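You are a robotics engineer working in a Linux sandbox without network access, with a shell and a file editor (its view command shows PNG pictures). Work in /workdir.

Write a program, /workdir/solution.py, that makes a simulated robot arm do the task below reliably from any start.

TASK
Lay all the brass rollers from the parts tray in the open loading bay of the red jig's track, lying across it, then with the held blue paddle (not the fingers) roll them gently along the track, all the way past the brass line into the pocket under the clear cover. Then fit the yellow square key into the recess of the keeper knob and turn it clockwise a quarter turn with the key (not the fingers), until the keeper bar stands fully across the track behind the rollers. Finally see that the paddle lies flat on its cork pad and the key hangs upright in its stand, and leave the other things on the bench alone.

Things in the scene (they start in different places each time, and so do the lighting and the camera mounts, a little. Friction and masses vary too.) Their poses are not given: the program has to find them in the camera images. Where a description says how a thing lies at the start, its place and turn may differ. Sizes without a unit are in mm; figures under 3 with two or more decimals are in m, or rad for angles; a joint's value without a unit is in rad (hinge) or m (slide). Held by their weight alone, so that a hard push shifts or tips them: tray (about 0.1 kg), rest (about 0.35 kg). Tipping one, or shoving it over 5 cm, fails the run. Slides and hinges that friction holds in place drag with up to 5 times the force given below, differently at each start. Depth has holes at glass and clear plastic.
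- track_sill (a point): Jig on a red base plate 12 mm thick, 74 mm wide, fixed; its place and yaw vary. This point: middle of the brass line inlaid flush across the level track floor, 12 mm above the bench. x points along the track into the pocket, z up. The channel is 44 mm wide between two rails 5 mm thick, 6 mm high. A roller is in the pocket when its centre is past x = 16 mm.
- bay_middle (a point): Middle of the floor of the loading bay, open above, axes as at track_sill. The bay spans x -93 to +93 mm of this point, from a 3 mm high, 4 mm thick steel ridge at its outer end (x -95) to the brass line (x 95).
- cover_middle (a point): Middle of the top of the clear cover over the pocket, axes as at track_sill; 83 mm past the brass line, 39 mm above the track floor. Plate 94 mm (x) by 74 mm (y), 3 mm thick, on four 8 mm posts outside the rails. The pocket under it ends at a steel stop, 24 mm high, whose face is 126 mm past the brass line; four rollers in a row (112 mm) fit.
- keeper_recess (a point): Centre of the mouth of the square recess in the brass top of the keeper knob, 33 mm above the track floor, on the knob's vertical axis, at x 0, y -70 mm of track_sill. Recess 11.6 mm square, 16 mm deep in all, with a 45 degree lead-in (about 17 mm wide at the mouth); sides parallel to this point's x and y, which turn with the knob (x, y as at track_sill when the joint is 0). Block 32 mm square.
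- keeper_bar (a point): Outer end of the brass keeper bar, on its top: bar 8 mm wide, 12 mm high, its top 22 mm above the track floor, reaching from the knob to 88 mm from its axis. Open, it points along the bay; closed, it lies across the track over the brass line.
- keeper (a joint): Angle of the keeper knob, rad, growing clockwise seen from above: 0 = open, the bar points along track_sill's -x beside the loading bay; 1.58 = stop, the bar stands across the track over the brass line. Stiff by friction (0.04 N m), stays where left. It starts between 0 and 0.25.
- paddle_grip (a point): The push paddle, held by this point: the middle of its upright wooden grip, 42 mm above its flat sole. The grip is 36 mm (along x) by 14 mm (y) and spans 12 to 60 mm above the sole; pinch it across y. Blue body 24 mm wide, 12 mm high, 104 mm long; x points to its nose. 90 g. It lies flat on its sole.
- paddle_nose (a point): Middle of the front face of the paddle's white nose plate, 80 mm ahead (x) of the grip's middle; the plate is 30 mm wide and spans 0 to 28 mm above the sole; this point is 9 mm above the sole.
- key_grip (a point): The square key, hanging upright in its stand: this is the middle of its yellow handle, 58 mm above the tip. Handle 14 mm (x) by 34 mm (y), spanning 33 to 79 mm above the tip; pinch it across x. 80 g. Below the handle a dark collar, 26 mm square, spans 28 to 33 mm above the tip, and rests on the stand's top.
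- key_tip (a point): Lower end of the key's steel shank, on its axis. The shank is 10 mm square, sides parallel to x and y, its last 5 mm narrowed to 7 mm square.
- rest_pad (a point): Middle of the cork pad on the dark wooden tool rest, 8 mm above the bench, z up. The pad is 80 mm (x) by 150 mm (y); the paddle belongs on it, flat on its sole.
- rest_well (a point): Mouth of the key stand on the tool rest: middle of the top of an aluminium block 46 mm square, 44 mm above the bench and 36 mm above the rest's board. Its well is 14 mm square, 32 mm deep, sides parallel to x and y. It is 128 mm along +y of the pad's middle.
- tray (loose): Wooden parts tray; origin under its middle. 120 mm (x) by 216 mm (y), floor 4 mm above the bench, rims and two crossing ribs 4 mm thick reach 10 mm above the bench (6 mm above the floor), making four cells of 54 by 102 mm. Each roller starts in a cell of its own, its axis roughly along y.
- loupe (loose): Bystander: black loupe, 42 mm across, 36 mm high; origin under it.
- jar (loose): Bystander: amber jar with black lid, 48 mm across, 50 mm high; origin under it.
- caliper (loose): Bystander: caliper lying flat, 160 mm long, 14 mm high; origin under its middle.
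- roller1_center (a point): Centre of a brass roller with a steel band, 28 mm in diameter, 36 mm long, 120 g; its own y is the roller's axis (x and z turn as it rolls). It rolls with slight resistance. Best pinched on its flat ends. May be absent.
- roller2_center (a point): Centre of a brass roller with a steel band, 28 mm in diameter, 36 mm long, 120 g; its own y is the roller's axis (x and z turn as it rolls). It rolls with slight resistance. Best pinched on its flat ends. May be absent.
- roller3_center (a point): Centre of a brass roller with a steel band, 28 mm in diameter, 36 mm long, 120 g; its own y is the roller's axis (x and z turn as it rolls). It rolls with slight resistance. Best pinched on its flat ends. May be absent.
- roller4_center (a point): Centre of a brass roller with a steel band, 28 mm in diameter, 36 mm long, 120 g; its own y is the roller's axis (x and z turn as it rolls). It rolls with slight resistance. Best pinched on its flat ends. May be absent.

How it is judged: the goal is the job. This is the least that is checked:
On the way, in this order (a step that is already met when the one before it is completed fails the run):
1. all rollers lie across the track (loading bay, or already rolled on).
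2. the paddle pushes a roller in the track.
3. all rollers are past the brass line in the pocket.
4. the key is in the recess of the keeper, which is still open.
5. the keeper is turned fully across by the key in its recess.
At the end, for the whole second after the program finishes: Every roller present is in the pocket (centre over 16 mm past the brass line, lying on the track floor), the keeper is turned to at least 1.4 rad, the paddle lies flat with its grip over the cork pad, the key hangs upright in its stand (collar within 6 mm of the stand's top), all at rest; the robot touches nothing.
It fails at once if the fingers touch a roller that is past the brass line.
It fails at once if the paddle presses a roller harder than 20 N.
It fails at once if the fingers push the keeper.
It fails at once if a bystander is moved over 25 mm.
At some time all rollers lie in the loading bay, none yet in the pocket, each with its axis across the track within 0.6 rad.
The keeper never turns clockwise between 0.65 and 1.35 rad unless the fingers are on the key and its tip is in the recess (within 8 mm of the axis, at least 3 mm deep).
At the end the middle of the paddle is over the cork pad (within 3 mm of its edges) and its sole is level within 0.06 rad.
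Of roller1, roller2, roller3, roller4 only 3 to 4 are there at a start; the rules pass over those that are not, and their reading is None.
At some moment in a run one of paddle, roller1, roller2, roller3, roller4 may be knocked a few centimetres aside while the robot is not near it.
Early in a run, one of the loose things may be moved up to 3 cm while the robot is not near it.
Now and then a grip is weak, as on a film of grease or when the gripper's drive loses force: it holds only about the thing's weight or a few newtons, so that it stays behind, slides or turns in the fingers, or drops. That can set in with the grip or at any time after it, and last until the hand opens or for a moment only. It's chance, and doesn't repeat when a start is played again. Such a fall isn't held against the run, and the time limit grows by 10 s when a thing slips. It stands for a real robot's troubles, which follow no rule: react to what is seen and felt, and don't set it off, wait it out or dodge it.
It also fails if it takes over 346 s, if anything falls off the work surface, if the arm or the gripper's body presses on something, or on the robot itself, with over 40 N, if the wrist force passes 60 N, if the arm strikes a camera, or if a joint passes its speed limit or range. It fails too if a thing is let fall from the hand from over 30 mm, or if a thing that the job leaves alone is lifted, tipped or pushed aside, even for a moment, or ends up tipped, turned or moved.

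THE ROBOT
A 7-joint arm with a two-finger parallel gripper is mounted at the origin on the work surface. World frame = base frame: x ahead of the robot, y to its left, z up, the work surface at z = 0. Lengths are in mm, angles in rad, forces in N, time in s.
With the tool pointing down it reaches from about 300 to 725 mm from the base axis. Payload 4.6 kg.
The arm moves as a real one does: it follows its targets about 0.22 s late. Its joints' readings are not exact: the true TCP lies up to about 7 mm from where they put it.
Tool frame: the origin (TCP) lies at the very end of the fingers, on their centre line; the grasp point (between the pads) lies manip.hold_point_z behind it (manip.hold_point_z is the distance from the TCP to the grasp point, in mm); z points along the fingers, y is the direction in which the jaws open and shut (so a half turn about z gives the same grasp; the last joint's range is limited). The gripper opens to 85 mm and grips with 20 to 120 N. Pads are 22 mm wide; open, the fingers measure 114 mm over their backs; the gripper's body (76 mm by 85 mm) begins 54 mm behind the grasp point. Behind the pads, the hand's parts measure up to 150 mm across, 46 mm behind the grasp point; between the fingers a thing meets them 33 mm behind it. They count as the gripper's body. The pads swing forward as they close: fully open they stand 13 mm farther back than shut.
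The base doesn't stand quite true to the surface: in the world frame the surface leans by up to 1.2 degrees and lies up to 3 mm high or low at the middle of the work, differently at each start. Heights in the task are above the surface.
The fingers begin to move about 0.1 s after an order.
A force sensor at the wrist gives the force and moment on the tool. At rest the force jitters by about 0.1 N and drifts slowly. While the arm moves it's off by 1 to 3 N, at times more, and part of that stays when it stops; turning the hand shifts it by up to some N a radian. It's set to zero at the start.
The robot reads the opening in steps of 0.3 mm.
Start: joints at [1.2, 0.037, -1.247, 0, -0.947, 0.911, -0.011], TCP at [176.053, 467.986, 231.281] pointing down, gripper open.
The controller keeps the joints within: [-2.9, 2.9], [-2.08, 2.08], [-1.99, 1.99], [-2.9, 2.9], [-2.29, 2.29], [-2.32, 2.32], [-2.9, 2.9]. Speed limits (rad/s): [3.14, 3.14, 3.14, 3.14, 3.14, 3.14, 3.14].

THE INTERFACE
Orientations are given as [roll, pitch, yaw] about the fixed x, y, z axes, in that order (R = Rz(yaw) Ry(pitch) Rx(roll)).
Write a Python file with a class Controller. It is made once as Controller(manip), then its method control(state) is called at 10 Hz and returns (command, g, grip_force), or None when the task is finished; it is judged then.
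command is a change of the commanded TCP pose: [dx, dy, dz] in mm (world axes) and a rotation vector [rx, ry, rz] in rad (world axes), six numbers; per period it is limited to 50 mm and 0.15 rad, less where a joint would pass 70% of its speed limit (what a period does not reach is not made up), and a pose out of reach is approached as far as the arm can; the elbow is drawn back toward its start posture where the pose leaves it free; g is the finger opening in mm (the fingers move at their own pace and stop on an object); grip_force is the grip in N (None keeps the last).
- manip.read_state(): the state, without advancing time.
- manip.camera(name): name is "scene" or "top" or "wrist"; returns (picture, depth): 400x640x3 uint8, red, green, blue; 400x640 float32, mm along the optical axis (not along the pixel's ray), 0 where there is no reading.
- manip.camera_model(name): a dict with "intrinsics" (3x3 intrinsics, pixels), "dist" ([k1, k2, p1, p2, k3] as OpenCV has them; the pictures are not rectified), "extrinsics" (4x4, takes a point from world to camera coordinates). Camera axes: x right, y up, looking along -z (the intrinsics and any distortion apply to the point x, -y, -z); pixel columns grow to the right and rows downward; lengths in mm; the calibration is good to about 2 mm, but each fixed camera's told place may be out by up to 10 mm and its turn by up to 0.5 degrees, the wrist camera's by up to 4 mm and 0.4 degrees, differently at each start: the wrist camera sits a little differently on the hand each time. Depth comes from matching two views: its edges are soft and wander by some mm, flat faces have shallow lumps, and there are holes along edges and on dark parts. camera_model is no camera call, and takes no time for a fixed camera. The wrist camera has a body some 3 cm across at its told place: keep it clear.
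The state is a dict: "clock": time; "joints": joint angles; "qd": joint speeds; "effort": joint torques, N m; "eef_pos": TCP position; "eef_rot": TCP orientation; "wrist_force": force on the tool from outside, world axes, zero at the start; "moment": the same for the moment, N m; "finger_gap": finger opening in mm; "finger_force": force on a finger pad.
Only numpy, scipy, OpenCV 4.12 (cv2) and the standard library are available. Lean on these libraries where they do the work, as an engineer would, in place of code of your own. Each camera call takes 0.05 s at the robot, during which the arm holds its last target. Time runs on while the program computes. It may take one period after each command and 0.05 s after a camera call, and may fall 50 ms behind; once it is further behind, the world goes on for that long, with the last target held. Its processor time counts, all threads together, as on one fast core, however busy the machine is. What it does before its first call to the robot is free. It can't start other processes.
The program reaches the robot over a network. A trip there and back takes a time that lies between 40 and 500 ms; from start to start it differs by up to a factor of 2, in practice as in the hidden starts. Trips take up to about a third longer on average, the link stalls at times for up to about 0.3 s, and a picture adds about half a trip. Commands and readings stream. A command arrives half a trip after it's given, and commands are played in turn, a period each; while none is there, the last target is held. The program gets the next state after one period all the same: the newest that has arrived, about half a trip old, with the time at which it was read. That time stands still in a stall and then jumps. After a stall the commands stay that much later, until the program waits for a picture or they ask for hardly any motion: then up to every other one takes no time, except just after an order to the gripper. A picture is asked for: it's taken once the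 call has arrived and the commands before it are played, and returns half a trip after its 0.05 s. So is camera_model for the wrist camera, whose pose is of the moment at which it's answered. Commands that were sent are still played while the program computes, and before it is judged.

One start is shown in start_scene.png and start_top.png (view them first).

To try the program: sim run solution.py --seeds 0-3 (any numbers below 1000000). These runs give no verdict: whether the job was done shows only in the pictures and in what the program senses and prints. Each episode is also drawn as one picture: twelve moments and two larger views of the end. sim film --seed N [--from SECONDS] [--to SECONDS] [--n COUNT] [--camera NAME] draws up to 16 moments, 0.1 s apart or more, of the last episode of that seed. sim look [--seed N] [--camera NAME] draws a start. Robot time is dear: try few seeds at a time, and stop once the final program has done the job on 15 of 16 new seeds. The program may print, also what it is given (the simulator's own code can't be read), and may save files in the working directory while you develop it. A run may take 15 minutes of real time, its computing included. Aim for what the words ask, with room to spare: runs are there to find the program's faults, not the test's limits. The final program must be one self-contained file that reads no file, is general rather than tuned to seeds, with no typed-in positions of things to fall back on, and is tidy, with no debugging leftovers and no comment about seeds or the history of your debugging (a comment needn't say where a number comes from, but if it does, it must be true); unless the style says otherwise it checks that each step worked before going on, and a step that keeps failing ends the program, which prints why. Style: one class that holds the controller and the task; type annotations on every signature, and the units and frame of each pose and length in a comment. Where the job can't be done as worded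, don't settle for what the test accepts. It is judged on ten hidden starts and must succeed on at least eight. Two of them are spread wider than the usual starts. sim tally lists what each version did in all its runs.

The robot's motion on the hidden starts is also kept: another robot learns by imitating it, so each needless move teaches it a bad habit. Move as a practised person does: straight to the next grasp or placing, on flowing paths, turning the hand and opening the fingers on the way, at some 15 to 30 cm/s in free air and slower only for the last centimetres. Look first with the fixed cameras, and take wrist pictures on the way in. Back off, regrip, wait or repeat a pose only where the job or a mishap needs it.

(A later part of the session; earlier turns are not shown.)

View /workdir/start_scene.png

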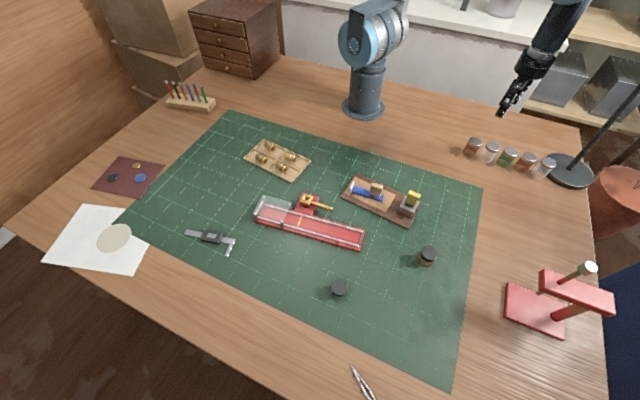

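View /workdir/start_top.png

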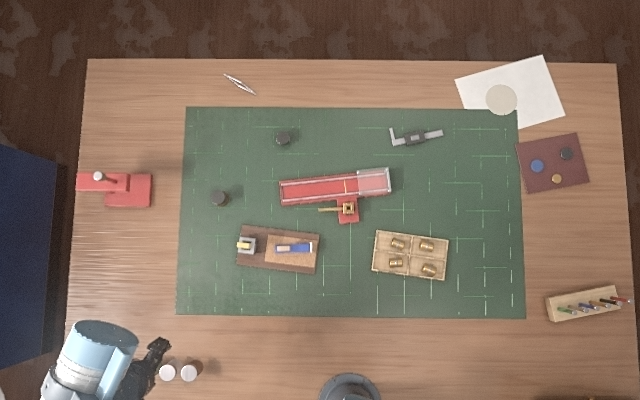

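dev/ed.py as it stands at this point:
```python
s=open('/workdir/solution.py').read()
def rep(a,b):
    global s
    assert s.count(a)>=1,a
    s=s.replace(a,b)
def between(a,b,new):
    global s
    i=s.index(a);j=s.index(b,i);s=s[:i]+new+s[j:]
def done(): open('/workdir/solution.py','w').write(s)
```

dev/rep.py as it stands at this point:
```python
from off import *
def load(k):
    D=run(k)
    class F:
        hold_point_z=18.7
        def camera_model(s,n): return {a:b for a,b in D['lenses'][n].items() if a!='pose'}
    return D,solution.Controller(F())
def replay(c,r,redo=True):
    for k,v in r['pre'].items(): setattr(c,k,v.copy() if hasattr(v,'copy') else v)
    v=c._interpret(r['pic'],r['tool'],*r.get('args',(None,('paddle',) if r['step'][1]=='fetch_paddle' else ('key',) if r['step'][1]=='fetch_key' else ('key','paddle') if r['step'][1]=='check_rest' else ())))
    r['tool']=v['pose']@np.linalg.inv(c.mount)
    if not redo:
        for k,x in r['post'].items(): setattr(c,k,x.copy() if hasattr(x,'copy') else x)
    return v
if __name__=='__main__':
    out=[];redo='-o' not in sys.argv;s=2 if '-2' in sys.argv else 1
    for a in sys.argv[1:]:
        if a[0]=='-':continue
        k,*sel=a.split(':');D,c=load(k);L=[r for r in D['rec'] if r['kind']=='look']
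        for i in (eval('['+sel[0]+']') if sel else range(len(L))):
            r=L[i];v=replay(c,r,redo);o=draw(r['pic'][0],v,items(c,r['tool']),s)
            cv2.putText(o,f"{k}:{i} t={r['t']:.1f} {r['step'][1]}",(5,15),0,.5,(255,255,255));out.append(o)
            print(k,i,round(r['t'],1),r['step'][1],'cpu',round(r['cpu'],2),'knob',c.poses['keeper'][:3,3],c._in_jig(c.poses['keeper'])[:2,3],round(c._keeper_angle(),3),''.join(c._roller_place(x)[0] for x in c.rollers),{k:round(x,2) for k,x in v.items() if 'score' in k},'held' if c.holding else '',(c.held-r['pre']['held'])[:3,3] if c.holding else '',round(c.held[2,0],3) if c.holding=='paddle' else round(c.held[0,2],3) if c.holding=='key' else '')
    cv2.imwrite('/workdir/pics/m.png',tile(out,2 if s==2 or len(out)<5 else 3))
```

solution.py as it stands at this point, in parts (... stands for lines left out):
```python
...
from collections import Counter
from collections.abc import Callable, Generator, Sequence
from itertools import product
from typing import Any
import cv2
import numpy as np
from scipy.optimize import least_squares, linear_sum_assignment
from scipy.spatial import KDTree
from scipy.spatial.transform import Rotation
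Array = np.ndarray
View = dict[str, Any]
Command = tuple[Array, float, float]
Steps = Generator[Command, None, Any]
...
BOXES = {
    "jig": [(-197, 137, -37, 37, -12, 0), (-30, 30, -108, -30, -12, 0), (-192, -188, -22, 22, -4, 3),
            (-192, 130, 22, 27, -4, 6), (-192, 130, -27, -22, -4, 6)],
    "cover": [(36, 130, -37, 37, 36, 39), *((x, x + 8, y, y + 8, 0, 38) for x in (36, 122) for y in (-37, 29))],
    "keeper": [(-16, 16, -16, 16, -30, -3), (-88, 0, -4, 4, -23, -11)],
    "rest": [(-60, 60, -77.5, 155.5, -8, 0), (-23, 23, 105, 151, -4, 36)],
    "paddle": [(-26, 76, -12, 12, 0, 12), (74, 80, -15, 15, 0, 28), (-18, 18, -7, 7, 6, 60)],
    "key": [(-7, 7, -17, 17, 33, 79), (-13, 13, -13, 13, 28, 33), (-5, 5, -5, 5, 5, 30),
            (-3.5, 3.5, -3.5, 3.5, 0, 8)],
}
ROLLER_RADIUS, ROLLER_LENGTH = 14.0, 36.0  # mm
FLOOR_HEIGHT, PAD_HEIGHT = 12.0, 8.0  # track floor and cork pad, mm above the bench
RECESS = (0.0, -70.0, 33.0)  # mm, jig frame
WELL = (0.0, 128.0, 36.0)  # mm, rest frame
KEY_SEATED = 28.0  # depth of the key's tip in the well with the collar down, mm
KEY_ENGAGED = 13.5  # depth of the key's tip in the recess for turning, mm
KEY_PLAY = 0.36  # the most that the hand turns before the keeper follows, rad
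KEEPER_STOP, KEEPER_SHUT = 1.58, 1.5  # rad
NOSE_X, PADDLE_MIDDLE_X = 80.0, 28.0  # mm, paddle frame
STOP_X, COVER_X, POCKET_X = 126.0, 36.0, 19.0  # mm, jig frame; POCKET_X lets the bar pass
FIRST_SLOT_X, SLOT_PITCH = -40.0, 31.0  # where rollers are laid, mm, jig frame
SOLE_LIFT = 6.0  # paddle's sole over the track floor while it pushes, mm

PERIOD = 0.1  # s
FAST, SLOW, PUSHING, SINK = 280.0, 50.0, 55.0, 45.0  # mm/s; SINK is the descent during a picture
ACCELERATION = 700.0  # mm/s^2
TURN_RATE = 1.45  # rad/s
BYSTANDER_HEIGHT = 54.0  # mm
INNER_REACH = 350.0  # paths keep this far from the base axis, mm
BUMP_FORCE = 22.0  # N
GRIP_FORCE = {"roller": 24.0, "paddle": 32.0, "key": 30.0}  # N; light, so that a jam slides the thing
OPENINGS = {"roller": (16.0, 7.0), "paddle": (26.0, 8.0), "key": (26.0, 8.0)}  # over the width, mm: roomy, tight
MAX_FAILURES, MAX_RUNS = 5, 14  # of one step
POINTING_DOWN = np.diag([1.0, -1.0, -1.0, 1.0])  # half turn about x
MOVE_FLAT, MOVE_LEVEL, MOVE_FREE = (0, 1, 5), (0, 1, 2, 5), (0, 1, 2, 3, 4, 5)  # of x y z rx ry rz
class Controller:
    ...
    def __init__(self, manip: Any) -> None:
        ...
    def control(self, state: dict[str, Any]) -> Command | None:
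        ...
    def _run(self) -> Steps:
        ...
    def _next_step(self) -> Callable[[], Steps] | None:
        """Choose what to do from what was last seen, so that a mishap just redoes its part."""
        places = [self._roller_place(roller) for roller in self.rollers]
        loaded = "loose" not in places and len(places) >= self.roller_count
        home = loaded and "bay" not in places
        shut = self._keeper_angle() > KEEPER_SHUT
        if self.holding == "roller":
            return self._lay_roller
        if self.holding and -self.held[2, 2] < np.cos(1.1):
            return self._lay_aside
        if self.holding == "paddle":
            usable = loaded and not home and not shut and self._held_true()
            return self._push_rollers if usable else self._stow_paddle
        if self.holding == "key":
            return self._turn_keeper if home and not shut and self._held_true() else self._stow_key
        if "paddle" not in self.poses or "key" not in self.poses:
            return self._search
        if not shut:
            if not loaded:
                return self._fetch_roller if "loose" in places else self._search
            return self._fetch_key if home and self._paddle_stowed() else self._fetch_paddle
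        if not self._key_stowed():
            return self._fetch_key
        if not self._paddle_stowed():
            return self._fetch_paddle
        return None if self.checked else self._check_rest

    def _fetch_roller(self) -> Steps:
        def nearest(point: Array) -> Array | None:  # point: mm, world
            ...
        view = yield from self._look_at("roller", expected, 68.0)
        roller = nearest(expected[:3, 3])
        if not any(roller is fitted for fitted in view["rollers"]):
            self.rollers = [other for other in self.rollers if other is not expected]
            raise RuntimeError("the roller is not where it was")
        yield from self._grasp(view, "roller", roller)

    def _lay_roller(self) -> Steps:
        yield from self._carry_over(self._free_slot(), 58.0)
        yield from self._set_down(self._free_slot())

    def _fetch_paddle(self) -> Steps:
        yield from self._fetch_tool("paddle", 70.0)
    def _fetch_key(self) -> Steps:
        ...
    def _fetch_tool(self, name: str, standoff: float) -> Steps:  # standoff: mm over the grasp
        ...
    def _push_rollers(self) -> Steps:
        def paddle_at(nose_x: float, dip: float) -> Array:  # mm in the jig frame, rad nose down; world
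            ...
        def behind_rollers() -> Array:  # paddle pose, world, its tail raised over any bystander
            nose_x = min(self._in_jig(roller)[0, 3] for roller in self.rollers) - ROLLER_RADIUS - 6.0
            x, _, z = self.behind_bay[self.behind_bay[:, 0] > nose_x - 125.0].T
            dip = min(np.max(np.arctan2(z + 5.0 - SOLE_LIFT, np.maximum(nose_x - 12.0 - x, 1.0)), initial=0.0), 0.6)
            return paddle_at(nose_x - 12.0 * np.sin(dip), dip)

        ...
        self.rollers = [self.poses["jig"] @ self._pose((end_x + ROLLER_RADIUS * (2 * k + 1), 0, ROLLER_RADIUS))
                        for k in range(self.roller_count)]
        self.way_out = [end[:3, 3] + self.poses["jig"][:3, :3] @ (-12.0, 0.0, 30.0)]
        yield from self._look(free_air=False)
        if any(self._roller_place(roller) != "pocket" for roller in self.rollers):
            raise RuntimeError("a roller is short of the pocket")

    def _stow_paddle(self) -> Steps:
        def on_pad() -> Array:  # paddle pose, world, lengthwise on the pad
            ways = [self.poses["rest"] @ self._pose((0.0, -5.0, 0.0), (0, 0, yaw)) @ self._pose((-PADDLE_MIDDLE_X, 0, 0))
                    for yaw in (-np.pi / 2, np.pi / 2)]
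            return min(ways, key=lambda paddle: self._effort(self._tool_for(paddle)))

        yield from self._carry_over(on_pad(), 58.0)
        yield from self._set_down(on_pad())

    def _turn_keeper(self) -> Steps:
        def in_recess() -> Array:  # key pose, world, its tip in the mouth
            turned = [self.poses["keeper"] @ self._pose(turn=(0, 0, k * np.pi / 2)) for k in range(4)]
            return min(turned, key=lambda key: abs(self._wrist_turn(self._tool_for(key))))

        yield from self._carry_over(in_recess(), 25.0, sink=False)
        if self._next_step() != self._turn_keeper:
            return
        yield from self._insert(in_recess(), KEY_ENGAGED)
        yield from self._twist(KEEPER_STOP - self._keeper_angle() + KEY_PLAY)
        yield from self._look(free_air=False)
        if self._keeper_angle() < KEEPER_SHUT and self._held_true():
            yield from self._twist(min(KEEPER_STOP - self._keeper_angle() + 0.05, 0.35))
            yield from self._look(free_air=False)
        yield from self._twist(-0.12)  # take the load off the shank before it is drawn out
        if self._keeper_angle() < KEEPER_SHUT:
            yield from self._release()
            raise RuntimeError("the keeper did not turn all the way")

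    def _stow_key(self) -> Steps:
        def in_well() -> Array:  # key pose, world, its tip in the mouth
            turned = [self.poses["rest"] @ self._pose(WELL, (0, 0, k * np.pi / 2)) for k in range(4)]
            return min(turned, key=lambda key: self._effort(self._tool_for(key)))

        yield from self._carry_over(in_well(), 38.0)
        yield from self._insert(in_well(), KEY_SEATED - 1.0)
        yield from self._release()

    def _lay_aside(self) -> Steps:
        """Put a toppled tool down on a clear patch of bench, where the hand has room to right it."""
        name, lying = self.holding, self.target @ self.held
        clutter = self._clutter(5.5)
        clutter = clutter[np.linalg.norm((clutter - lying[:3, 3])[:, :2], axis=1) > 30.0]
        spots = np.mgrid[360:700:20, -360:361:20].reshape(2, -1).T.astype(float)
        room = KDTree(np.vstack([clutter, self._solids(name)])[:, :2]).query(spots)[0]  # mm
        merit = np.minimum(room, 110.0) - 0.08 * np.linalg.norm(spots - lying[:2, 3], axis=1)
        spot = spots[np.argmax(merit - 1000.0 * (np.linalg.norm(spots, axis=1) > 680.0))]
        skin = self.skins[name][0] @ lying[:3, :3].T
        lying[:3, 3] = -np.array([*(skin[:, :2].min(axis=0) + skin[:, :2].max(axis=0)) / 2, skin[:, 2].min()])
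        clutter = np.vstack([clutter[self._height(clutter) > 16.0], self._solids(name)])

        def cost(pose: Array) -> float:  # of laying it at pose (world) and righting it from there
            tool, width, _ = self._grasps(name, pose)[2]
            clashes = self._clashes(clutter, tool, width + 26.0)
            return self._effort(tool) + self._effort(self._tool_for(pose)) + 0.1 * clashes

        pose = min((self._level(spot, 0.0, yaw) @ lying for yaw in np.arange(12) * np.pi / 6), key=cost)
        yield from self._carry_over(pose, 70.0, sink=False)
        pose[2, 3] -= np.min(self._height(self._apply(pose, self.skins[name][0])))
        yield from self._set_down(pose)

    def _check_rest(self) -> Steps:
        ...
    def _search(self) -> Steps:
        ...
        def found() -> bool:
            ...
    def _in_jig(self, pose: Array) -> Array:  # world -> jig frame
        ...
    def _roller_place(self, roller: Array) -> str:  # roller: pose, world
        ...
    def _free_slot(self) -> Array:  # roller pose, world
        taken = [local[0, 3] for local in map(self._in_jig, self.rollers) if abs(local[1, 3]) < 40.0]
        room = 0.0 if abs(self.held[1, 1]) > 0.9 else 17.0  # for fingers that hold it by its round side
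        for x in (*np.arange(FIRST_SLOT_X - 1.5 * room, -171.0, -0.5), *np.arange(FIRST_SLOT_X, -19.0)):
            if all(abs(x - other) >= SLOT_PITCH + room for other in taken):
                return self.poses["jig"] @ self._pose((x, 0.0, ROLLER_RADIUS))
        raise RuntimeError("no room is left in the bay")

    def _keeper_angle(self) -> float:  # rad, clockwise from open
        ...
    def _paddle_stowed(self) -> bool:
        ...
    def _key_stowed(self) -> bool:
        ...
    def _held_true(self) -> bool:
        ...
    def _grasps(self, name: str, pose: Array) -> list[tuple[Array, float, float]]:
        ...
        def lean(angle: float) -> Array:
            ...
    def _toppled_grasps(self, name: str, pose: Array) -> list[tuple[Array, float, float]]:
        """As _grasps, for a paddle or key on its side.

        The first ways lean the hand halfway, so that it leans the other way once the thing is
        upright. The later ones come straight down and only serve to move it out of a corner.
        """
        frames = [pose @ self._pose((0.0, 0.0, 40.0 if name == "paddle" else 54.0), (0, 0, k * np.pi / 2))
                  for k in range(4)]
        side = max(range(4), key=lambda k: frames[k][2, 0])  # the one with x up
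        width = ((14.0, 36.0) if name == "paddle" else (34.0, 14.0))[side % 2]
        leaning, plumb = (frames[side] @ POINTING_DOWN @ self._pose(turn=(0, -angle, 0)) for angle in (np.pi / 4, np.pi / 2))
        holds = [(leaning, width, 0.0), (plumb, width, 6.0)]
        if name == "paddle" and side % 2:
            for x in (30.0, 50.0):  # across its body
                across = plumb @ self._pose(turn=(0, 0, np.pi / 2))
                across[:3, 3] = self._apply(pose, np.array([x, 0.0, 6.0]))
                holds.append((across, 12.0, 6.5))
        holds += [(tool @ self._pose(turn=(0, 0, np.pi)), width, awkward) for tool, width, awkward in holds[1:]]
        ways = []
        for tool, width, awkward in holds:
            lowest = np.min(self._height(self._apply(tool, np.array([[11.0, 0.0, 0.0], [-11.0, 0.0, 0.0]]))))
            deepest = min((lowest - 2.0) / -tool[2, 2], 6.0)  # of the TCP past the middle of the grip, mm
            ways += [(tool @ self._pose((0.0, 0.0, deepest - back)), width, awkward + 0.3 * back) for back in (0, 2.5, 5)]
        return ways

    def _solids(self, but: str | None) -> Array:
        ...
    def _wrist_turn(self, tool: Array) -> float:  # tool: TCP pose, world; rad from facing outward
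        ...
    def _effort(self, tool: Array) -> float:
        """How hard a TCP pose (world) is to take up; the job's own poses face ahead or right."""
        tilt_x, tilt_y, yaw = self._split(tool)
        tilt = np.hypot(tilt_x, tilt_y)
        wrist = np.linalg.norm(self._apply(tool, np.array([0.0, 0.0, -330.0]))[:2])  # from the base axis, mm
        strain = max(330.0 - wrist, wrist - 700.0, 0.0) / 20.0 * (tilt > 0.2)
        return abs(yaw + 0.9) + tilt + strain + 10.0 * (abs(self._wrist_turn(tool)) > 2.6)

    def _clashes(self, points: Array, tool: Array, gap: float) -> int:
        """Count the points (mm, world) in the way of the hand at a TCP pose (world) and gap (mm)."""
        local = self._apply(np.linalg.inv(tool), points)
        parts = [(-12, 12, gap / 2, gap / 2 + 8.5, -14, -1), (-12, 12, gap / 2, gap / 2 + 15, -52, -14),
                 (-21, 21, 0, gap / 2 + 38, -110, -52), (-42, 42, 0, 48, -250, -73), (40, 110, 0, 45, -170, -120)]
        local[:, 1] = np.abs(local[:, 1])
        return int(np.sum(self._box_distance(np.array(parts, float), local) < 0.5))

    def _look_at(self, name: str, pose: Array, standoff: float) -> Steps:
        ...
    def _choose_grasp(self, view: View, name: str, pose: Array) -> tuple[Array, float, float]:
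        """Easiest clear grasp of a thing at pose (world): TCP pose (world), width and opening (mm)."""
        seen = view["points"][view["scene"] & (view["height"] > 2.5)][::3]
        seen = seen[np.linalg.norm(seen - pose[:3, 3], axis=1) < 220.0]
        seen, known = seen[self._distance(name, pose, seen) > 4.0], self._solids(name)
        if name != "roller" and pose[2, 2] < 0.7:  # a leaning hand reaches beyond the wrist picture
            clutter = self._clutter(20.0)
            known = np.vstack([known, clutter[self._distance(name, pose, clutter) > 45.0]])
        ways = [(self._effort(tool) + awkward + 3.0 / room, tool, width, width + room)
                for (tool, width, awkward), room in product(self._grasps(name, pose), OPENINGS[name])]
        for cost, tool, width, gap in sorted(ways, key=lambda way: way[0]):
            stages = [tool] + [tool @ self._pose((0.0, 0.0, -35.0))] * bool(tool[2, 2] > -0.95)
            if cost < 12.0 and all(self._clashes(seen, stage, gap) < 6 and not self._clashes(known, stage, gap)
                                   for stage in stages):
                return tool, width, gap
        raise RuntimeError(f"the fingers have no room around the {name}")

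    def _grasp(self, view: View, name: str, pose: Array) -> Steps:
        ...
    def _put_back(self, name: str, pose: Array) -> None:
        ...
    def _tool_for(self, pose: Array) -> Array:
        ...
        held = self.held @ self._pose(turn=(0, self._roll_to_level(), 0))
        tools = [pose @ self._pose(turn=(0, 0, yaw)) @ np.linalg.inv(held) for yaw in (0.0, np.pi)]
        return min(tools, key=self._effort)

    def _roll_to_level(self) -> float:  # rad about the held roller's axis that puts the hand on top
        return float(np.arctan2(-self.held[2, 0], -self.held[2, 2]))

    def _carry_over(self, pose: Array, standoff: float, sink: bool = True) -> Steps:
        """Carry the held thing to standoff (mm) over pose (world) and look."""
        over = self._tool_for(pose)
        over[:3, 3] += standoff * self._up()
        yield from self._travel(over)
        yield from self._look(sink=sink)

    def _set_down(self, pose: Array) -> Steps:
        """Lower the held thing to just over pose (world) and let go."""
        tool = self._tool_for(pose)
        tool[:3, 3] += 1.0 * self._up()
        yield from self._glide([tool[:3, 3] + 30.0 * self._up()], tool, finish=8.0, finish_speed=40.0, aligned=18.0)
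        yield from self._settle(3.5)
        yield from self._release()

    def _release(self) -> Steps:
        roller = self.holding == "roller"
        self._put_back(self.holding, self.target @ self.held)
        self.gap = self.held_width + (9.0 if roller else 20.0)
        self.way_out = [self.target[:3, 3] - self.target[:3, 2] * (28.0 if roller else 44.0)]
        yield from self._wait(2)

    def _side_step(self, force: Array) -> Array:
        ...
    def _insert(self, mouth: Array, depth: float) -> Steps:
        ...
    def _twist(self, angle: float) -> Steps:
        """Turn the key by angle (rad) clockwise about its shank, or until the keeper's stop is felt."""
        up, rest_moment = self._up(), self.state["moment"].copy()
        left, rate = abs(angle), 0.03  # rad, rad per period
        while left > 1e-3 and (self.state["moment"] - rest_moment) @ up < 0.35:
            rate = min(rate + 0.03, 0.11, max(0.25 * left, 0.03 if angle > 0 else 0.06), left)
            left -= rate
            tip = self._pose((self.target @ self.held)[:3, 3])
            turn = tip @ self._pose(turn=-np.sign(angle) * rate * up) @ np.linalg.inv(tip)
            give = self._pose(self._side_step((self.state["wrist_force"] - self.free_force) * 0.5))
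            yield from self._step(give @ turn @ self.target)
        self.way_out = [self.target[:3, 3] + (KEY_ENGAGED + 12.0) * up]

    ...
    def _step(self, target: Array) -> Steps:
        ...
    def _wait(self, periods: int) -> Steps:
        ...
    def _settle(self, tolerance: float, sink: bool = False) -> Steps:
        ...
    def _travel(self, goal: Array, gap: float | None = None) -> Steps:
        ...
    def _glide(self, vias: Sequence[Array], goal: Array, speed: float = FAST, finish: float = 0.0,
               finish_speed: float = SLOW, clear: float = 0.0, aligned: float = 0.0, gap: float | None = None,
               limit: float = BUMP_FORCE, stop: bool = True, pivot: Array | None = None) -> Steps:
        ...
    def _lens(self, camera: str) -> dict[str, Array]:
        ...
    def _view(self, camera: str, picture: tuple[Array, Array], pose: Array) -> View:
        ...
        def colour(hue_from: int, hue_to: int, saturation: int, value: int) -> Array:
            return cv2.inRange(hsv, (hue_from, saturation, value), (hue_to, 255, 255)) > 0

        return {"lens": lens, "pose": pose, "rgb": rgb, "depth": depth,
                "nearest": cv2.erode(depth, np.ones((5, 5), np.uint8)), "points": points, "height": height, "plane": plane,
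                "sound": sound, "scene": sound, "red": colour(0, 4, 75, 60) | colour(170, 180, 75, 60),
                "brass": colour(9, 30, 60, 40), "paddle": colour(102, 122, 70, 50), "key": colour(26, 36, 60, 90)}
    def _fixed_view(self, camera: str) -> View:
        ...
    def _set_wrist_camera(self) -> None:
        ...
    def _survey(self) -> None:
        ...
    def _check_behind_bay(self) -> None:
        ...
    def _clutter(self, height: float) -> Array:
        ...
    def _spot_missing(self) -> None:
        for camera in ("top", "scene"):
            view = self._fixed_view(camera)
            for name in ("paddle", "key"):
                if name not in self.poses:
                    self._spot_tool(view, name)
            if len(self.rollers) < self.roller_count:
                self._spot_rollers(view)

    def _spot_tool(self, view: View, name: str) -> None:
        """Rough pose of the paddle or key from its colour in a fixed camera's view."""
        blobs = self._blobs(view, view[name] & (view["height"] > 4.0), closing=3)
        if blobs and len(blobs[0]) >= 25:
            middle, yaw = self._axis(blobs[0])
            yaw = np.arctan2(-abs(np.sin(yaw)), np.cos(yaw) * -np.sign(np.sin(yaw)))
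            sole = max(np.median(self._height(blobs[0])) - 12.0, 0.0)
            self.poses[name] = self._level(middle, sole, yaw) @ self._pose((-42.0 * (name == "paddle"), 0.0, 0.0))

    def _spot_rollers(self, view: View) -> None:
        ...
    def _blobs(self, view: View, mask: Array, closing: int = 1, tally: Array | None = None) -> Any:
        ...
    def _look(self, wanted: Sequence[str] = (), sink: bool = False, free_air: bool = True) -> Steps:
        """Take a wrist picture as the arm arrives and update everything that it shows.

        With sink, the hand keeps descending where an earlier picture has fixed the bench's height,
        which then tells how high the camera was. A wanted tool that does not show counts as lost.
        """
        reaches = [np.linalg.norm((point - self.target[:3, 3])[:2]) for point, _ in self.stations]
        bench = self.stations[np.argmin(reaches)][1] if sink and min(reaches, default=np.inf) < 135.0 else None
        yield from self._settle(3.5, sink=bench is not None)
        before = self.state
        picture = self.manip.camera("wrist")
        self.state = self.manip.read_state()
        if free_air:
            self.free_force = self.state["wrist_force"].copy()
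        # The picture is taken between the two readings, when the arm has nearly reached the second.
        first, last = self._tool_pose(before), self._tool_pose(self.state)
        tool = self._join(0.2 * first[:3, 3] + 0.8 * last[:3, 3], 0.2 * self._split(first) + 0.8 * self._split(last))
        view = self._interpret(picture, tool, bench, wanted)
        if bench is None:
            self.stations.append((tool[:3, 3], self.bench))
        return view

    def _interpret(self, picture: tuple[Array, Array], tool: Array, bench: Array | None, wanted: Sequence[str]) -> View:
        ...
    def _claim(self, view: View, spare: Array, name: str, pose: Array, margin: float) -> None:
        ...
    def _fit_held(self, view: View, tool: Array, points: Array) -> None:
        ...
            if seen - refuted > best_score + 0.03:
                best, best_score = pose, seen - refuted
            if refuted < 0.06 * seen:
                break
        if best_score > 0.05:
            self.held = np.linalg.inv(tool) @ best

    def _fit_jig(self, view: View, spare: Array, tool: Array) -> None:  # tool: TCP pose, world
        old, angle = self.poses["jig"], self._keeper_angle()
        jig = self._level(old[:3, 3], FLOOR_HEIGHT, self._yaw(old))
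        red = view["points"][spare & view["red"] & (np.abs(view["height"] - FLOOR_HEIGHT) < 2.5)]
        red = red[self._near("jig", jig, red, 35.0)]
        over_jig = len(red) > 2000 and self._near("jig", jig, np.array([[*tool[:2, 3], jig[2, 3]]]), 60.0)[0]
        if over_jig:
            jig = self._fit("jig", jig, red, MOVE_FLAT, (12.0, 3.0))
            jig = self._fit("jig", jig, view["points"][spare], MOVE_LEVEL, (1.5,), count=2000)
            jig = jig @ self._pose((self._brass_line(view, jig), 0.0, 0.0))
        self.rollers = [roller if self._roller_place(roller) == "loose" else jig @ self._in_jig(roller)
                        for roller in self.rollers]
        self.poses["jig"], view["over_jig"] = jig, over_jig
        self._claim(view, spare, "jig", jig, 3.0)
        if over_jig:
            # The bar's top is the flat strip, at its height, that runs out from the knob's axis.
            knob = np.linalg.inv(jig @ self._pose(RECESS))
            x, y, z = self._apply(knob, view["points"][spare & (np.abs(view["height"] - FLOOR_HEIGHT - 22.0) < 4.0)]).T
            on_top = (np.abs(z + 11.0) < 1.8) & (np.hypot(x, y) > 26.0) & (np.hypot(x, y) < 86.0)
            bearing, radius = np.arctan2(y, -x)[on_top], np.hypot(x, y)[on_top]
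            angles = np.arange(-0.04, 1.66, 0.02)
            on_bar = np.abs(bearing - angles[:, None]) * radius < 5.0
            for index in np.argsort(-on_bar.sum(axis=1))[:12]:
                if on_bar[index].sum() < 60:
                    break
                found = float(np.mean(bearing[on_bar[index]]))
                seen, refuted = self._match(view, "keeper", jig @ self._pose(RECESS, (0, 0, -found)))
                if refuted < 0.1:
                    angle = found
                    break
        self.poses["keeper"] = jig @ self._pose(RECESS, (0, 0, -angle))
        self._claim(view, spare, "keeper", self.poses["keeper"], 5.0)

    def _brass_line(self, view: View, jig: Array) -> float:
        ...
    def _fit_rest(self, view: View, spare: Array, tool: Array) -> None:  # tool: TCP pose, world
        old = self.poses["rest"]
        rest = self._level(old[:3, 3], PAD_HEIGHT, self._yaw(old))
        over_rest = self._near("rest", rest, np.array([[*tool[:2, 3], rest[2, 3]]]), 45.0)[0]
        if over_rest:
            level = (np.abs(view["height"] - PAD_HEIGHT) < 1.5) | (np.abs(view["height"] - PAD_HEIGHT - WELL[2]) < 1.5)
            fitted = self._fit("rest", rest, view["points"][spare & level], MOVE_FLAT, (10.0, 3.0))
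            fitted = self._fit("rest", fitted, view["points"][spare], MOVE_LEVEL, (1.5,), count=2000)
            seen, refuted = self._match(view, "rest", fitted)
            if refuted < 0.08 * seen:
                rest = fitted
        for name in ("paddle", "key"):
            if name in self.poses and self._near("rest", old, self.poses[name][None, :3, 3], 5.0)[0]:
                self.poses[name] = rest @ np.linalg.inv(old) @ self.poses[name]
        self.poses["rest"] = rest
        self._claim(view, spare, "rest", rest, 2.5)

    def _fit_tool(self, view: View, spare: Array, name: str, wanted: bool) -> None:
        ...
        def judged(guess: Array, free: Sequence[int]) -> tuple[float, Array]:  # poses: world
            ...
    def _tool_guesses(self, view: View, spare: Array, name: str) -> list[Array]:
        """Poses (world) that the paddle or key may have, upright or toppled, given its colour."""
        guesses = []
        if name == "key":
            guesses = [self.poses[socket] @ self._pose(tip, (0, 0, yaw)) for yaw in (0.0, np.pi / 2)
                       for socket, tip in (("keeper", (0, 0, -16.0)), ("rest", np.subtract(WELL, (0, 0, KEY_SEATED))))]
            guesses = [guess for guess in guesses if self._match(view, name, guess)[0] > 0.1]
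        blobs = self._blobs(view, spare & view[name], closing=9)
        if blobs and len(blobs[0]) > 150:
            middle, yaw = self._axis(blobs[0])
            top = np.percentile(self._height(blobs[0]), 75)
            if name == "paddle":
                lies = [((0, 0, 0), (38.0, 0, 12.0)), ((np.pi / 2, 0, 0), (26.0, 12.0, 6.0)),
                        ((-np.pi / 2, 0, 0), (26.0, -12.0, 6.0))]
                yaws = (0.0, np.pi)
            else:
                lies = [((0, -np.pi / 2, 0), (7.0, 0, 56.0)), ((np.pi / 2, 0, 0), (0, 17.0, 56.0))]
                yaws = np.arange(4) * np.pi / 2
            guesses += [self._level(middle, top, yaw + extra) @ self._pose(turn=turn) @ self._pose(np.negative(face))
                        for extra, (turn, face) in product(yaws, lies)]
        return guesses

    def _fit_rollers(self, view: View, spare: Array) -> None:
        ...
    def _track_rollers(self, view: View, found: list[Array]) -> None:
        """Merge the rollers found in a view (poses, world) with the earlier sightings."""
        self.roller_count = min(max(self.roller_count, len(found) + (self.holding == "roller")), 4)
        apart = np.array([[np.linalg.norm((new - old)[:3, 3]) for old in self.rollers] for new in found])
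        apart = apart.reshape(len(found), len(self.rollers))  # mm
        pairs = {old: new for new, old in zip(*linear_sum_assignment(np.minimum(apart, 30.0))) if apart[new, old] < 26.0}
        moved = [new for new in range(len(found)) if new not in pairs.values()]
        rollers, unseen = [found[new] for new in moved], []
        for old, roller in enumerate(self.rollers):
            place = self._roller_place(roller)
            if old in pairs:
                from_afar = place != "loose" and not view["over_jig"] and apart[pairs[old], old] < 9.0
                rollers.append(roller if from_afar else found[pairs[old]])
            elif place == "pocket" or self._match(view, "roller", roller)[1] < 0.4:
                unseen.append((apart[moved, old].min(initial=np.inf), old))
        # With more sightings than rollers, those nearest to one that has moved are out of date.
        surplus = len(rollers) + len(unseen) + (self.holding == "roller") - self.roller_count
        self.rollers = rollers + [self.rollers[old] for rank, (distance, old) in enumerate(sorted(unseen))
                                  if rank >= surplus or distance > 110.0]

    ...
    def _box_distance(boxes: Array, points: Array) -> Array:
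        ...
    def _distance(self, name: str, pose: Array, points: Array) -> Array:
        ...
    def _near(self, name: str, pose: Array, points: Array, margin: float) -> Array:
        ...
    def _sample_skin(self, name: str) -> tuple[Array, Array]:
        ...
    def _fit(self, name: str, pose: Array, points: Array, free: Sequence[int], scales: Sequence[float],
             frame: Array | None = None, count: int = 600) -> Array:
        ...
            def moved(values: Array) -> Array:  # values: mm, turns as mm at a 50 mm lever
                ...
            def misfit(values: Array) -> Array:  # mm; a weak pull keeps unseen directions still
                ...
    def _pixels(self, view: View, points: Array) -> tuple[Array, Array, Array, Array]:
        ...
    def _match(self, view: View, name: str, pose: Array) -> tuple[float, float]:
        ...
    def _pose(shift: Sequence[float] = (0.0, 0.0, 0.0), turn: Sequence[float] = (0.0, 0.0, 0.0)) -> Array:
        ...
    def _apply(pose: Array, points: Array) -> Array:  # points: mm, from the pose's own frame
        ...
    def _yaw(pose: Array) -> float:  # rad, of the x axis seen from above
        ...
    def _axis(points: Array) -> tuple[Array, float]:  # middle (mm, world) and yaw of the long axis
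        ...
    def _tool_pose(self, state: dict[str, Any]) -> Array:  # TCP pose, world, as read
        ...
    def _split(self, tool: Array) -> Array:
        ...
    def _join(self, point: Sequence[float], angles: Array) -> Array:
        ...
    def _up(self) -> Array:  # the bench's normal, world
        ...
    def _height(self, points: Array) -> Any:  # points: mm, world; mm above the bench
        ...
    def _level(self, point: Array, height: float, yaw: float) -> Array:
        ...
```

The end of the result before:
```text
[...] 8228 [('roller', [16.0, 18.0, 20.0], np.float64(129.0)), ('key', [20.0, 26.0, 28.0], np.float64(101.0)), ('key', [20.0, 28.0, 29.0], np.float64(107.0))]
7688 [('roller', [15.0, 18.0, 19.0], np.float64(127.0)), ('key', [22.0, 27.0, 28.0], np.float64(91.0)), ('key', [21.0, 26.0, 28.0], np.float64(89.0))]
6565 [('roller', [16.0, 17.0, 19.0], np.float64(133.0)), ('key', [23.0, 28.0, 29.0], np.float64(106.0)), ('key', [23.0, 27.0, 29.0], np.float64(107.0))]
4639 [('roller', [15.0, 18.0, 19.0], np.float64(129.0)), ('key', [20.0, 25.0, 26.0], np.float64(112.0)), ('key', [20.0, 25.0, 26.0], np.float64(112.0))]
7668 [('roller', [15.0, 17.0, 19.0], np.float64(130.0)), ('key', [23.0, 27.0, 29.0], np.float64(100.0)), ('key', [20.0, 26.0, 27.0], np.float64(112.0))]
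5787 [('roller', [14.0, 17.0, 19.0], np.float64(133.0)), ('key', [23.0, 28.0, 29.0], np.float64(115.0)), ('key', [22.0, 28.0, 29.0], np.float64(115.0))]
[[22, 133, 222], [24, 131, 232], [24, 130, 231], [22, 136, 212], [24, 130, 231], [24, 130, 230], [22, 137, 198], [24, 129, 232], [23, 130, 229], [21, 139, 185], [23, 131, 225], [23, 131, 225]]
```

```bash
cd /workdir; python3 - <<'E'
import sys;sys.path.insert(0,'dev')
from ed import *
rep('colour(26, 36, 60, 90)','colour(22, 36, 60, 90)')
rep("INNER_REACH =","SHOULDER, WRIST_LENGTH, ARM_LENGTH = (0.0, 0.0, 295.0), 368.0, 812.0  # mm: world; wrist to TCP; at full stretch\nINNER_REACH =")
between("        tilt = np.hypot(tilt_x, tilt_y)","    def _clashes(",'''        stretch = self._stretch(tool)
        strain = max(310.0 - stretch, stretch - (ARM_LENGTH - 50.0), 0.0) / 6.0
        return abs(yaw + 0.9) + np.hypot(tilt_x, tilt_y) + strain + 10.0 * (abs(self._wrist_turn(tool)) > 2.6)

    def _stretch(self, tool: Array) -> float:  # tool: TCP pose, world; mm from shoulder to wrist
        return float(np.linalg.norm(tool[:3, 3] - WRIST_LENGTH * tool[:3, 2] - SHOULDER))

''')
rep("for x in (30.0, 50.0):","for x in (36.0, 54.0):")
rep('''        if name != "roller" and pose[2, 2] < 0.7:  #''','''        known = np.vstack([known, self._apply(pose, self.skins[name][0])])
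        if name != "roller" and pose[2, 2] < 0.7:  #''')
rep("np.array(parts, float), local) < 0.5","np.array(parts, float), local) < 1.5")
rep("FIRST_SLOT_X, SLOT_PITCH = -40.0, 31.0  # where rollers are laid, mm, jig frame","BAY_X, SLOT_PITCH = -95.0, 31.0  # middle and pitch of the row of rollers, mm, jig frame")
rep("        for x in (*np.arange(FIRST_SLOT_X - 1.5 * room, -171.0, -0.5), *np.arange(FIRST_SLOT_X, -19.0)):","        first = BAY_X + SLOT_PITCH * (self.roller_count - 1) / 2\n        for x in (*np.arange(first - room, -171.0, -0.5), *np.arange(first, -19.0)):")
between("            dip = min(np.max(","    def _stow_paddle(",'''            least = min(np.max(np.arctan2(z + 5.0 - SOLE_LIFT, np.maximum(nose_x - 12.0 - x, 1.0)), initial=0.0), 0.6)
            for dip in np.arange(least, 0.65, 0.05):  # dipping the nose also brings the wrist within reach
                paddle = paddle_at(nose_x - 12.0 * np.sin(dip), dip)
                if self._stretch(self._pose((0.0, 0.0, 56.0)) @ self._tool_for(paddle)) < ARM_LENGTH - 18.0:
                    break
            return paddle

        yield from self._carry_over(behind_rollers(), 56.0, "jig")
        if self._next_step() != self._push_rollers:
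            return
        start = self._tool_for(behind_rollers())
        end = self._tool_for(paddle_at(min(STOP_X - 2 * ROLLER_RADIUS * self.roller_count - 3.5, COVER_X - 6.0), 0.0))
        nose = self.held @ self._pose((NOSE_X, 0.0, 0.0))  # tool frame
        yield from self._glide([start[:3, 3] + 30.0 * self._up()], start, finish=8.0, aligned=20.0)
        try:
            yield from self._glide([], end, speed=PUSHING, finish=25.0, finish_speed=25.0, limit=12.0, pivot=nose)
        finally:  # the rollers that have gone under the cover cannot be seen in depth
            nose_x = self._in_jig(self.target @ nose)[0, 3]
            was = sorted(self._in_jig(roller)[0, 3] for roller in self.rollers)[:self.roller_count]
            self.rollers = [self.poses["jig"] @ self._pose((max(x, nose_x + ROLLER_RADIUS * (2 * k + 1)), 0, ROLLER_RADIUS))
                            for k, x in enumerate(was)]
        self.way_out = [end[:3, 3] + self.poses["jig"][:3, :3] @ (-12.0, 0.0, 30.0)]
        yield from self._look(free_air=False)
        if any(self._roller_place(roller) != "pocket" for roller in self.rollers):
            raise RuntimeError("a roller is short of the pocket")

''')
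rep("self._carry_over(self._free_slot(), 58.0)",'self._carry_over(self._free_slot(), 58.0, "jig")')
rep("self._carry_over(on_pad(), 58.0)",'self._carry_over(on_pad(), 58.0, "rest")')
rep("self._carry_over(in_recess(), 25.0, sink=False)",'self._carry_over(in_recess(), 30.0, "jig", sink=False)')
rep("self._carry_over(in_well(), 38.0)",'self._carry_over(in_well(), 48.0, "rest")')
rep("self._carry_over(pose, 70.0, sink=False)",'self._carry_over(pose, 70.0, "bench", sink=False)')
between("    def _carry_over(","    def _set_down(",'''    def _carry_over(self, pose: Array, standoff: float, place: str, sink: bool = True) -> Steps:
        """Carry the held thing to standoff (mm) over pose (world), and locate the place afresh."""
        over = self._tool_for(pose)
        over[:3, 3] += standoff * self._up()
        yield from self._travel(over)
        view = yield from self._look(sink=sink)
        if place not in view["located"]:
            yield from self._glide([], self._pose(50.0 * self._up()) @ self.target)
            yield from self._look()
            raise RuntimeError(f"the {place} cannot be made out")

''')
rep('''"sound": sound, "scene": sound,''','''"sound": sound, "scene": sound, "located": {"bench"},''')
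rep('not view["over_jig"]','"jig" not in view["located"]')
between("        red = view[\"points\"][spare & view[\"red\"] & (np.abs","        self.rollers = [roller if self._roller_place",'''        if self._is_over("jig", tool, 60.0):
            floor = spare & (np.abs(view["height"] - FLOOR_HEIGHT) < 1.5)
            red = floor & view["red"]
            fitted = self._fit_fixture(view, spare, "jig", [jig], red if red.sum() > 3000 else floor)
            if fitted is not None:
                jig = fitted @ self._pose((self._brass_line(view, fitted), 0.0, 0.0))
''')
rep('''self.poses["jig"], view["over_jig"] = jig, over_jig''','''self.poses["jig"] = jig''')
rep("        if over_jig:\n","        if \"jig\" in view[\"located\"]:\n")
rep('''    def _fit_jig(''','''    def _is_over(self, name: str, tool: Array, margin: float) -> bool:  # tool: TCP pose, world; margin: mm
        below = np.array([[*tool[:2, 3], self.poses[name][2, 3]]])
        return bool(self._distance(name, self.poses[name], below)[0] < margin)

    def _fit_fixture(self, view: View, spare: Array, name: str, guesses: list[Array], flats: Array) -> Array | None:
        """Pose (world) of the jig or rest from the first guess (world) that settles on the mask flats."""
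        for guess in guesses:
            pose = self._fit(name, guess, view["points"][flats], MOVE_FLAT, (14.0, 7.0, 3.0))
            pose = self._fit(name, pose, view["points"][spare], MOVE_LEVEL, (1.5,), count=2000)
            seen, refuted = self._match(view, name, pose)
            if seen > 0.1 and refuted < 0.03 * seen and abs(self._height(pose[:3, 3]) - self._height(guess[:3, 3])) < 2.0:
                view["located"].add(name)
                return pose
        return None

    def _fit_jig(''')
between("        over_rest = self._near(","        for name in (\"paddle\", \"key\"):\n            if name in self.poses and",'''        if self._is_over("rest", tool, 45.0):
            flats = (np.abs(view["height"] - PAD_HEIGHT) < 1.2) | (np.abs(view["height"] - PAD_HEIGHT - WELL[2]) < 1.5)
            guesses = [rest @ self._pose((x, y, 0.0)) for x, y in ((0, 0), (30, 0), (-30, 0), (0, 30), (0, -30))]
            fitted = self._fit_fixture(view, spare, "rest", guesses, spare & flats & ~view["red"])
            rest = rest if fitted is None else fitted
''')
rep('''        bench = self.stations[np.argmin(reaches)][1] if sink and min(reaches, default=np.inf) < 135.0 else None''','''        plumb = self.target[2, 2] < -0.98
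        bench = self.stations[np.argmin(reaches)][1] if sink and plumb and min(reaches, default=np.inf) < 135.0 else None''')
rep("        if bench is None:\n            self.stations","        if bench is None and plumb:\n            self.stations")
rep("self.gap = self.held_width + (9.0 if roller else 20.0)",'self.gap = max(self.held_width, self.state["finger_gap"]) + (9.0 if roller else 20.0)')
rep('''        while left > 1e-3 and (self.state["moment"] - rest_moment) @ up < 0.35:
''','''        while left > 1e-3 and (self.state["moment"] - rest_moment) @ up < 0.35:
            if self.state["finger_gap"] > self.held_width + 5.0:  # the key is prising a weak grip open
                break
''')
rep('''        blobs = self._blobs(view, spare & view[name], closing=9)
        if blobs and len(blobs[0]) > 150:
            middle, yaw = self._axis(blobs[0])
            top = np.percentile(self._height(blobs[0]), 75)''','''        for blob in self._blobs(view, spare & view[name], closing=9)[:2 if name == "key" else 1]:
            if len(blob) < 150:
                break
            middle, yaw = self._axis(blob)
            top = np.percentile(self._height(blob), 75)''')
rep('''        blobs = self._blobs(view, view[name] & (view["height"] > 4.0), closing=3)
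''','''        blobs = self._blobs(view, view[name] & (view["height"] > 4.0), closing=3)
        if name == "key":  # glints on brass are yellow too
            brass = [self.poses["keeper"], *self.rollers]
            blobs = [blob for blob in blobs if all(np.linalg.norm(blob.mean(axis=0) - pose[:3, 3]) > 25.0 for pose in brass)]
''')
done()
E
cat > dev/basin.py <<'E'
from rep import *
rng=np.random.default_rng(0)
for k in sys.argv[1:]:
    D,c=load(k);L=[r for r in D['rec'] if r['kind']=='look'];o=[]
    for r in L:
        v=replay(c,r);o.append(''.join(sorted(x[0] for x in v['located']))[1:] or '-')
    res={}
    for name,step,dx,dy in(('jig','lay_roller',30,.12),('rest','fetch_paddle',45,.3)):
        r=[r for r in L if r['step'][1]==step][0];replay(c,r);T=c.poses[name].copy();e=[]
        for i in range(10):
            q=dict(r);q['pre']=dict(r['pre']);q['pre']['poses']=dict(r['pre']['poses']);a=rng.uniform(0,6.3)
            d=T@c._pose((dx*np.cos(a),dx*np.sin(a),0),(0,0,rng.uniform(-dy,dy)));q['pre']['poses'][name]=d
            if name=='jig':q['pre']['poses']['keeper']=d@c._pose(solution.RECESS)
            v=replay(c,q);e.append(round(float(np.linalg.norm((c.poses[name]-T)[:3,3])),1) if name in v['located'] else None)
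        res[name]=e
    print(k,' '.join(o),res)
E
python3 dev/basin.py 5614 3861 7101 8228 7688 6565 4639 7668 5787; python3 dev/rep.py 5614:18,19
```

```text
5614 - j j - j j - j r j - - - r - j r r jr jr - - jr jr - - jr jr - {'jig': [0.1, 0.1, 0.1, 0.1, 0.1, 0.0, 0.0, 0.0, 0.1, 0.1], 'rest': [0.1, 0.3, 0.1, 0.1, 0.3, 0.1, 0.1, 0.1, 0.3, 0.0]}
3861 - - j - j j j r j - - - r - j r r j - - r r j j r r {'jig': [0.0, 0.0, 0.0, 0.0, 0.2, 0.0, 0.0, 0.0, 0.0, 0.1], 'rest': [0.6, 0.2, 0.3, 0.5, 0.0, 0.3, 0.4, 0.1, 0.1, 0.6]}
7101 - j - j - j r j - r r j j r r {'jig': [0.1, None, 0.0, 0.1, 0.0, None, 0.0, 0.0, 0.0, None], 'rest': [0.2, 0.2, 0.2, 0.2, 0.1, 0.2, 0.2, 0.4, 0.4, 0.1]}
8228 - j - - - j - j r j j r r j j r r {'jig': [0.2, 0.0, 0.1, 0.0, 0.1, 0.0, 0.0, 0.1, 0.0, 0.0], 'rest': [0.1, 0.2, 0.1, 0.0, 0.1, 0.1, 0.1, 0.1, 0.3, 0.3]}
7688 - j - j - j r j - r r j j r r {'jig': [0.2, 0.6, 0.5, 0.5, 0.0, 0.6, 0.5, 0.4, 0.2, 0.0], 'rest': [0.5, 0.1, 0.1, 0.0, 0.1, 0.2, 0.0, 0.0, 0.4, 0.0]}
6565 - j - j - j r j - r r j j r r {'jig': [0.1, 0.0, 0.0, 0.0, 0.1, 0.0, 0.0, 0.0, 0.0, 0.0], 'rest': [0.0, 0.1, 0.1, 0.0, 0.6, 0.6, 0.6, 0.3, 0.2, 0.4]}
4639 - j - j - j - j r j - r r r j - r r r - - r r - - r r - {'jig': [0.1, 0.0, 0.0, 0.0, 0.1, 0.1, 0.0, 0.0, 0.0, 0.0], 'rest': [0.1, 0.2, 0.3, 0.0, 0.3, 0.3, 0.1, 0.3, 0.1, 0.2]}
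7668 - j - j - j r j - r r r r r j j r r {'jig': [None, 0.2, 0.2, 0.1, 0.2, 0.0, None, 0.1, 0.0, 0.1], 'rest': [0.0, 1.0, 1.0, 0.3, 0.2, 0.3, 0.0, 0.2, 0.3, 0.4]}
5787 - j - j - j - j r j j r r jr jr r r {'jig': [0.1, 0.1, 0.0, 0.1, 0.0, 0.1, 0.1, 0.1, 0.1, 0.0], 'rest': [0.1, 0.1, 0.1, 0.1, 0.3, 0.4, 0.1, 0.2, 0.1, 0.1]}
5614 18 86.4 fetch_key cpu 0.06 knob [536.4   52.03  47.33] [ -0. -70.] 0.051 ppp {'key_score': 0.85}   
5614 19 87.9 search cpu 0.07 knob [536.8   51.57  47.23] [ -0. -70.] 0.064 ppp {'key_score': 0.84}
```

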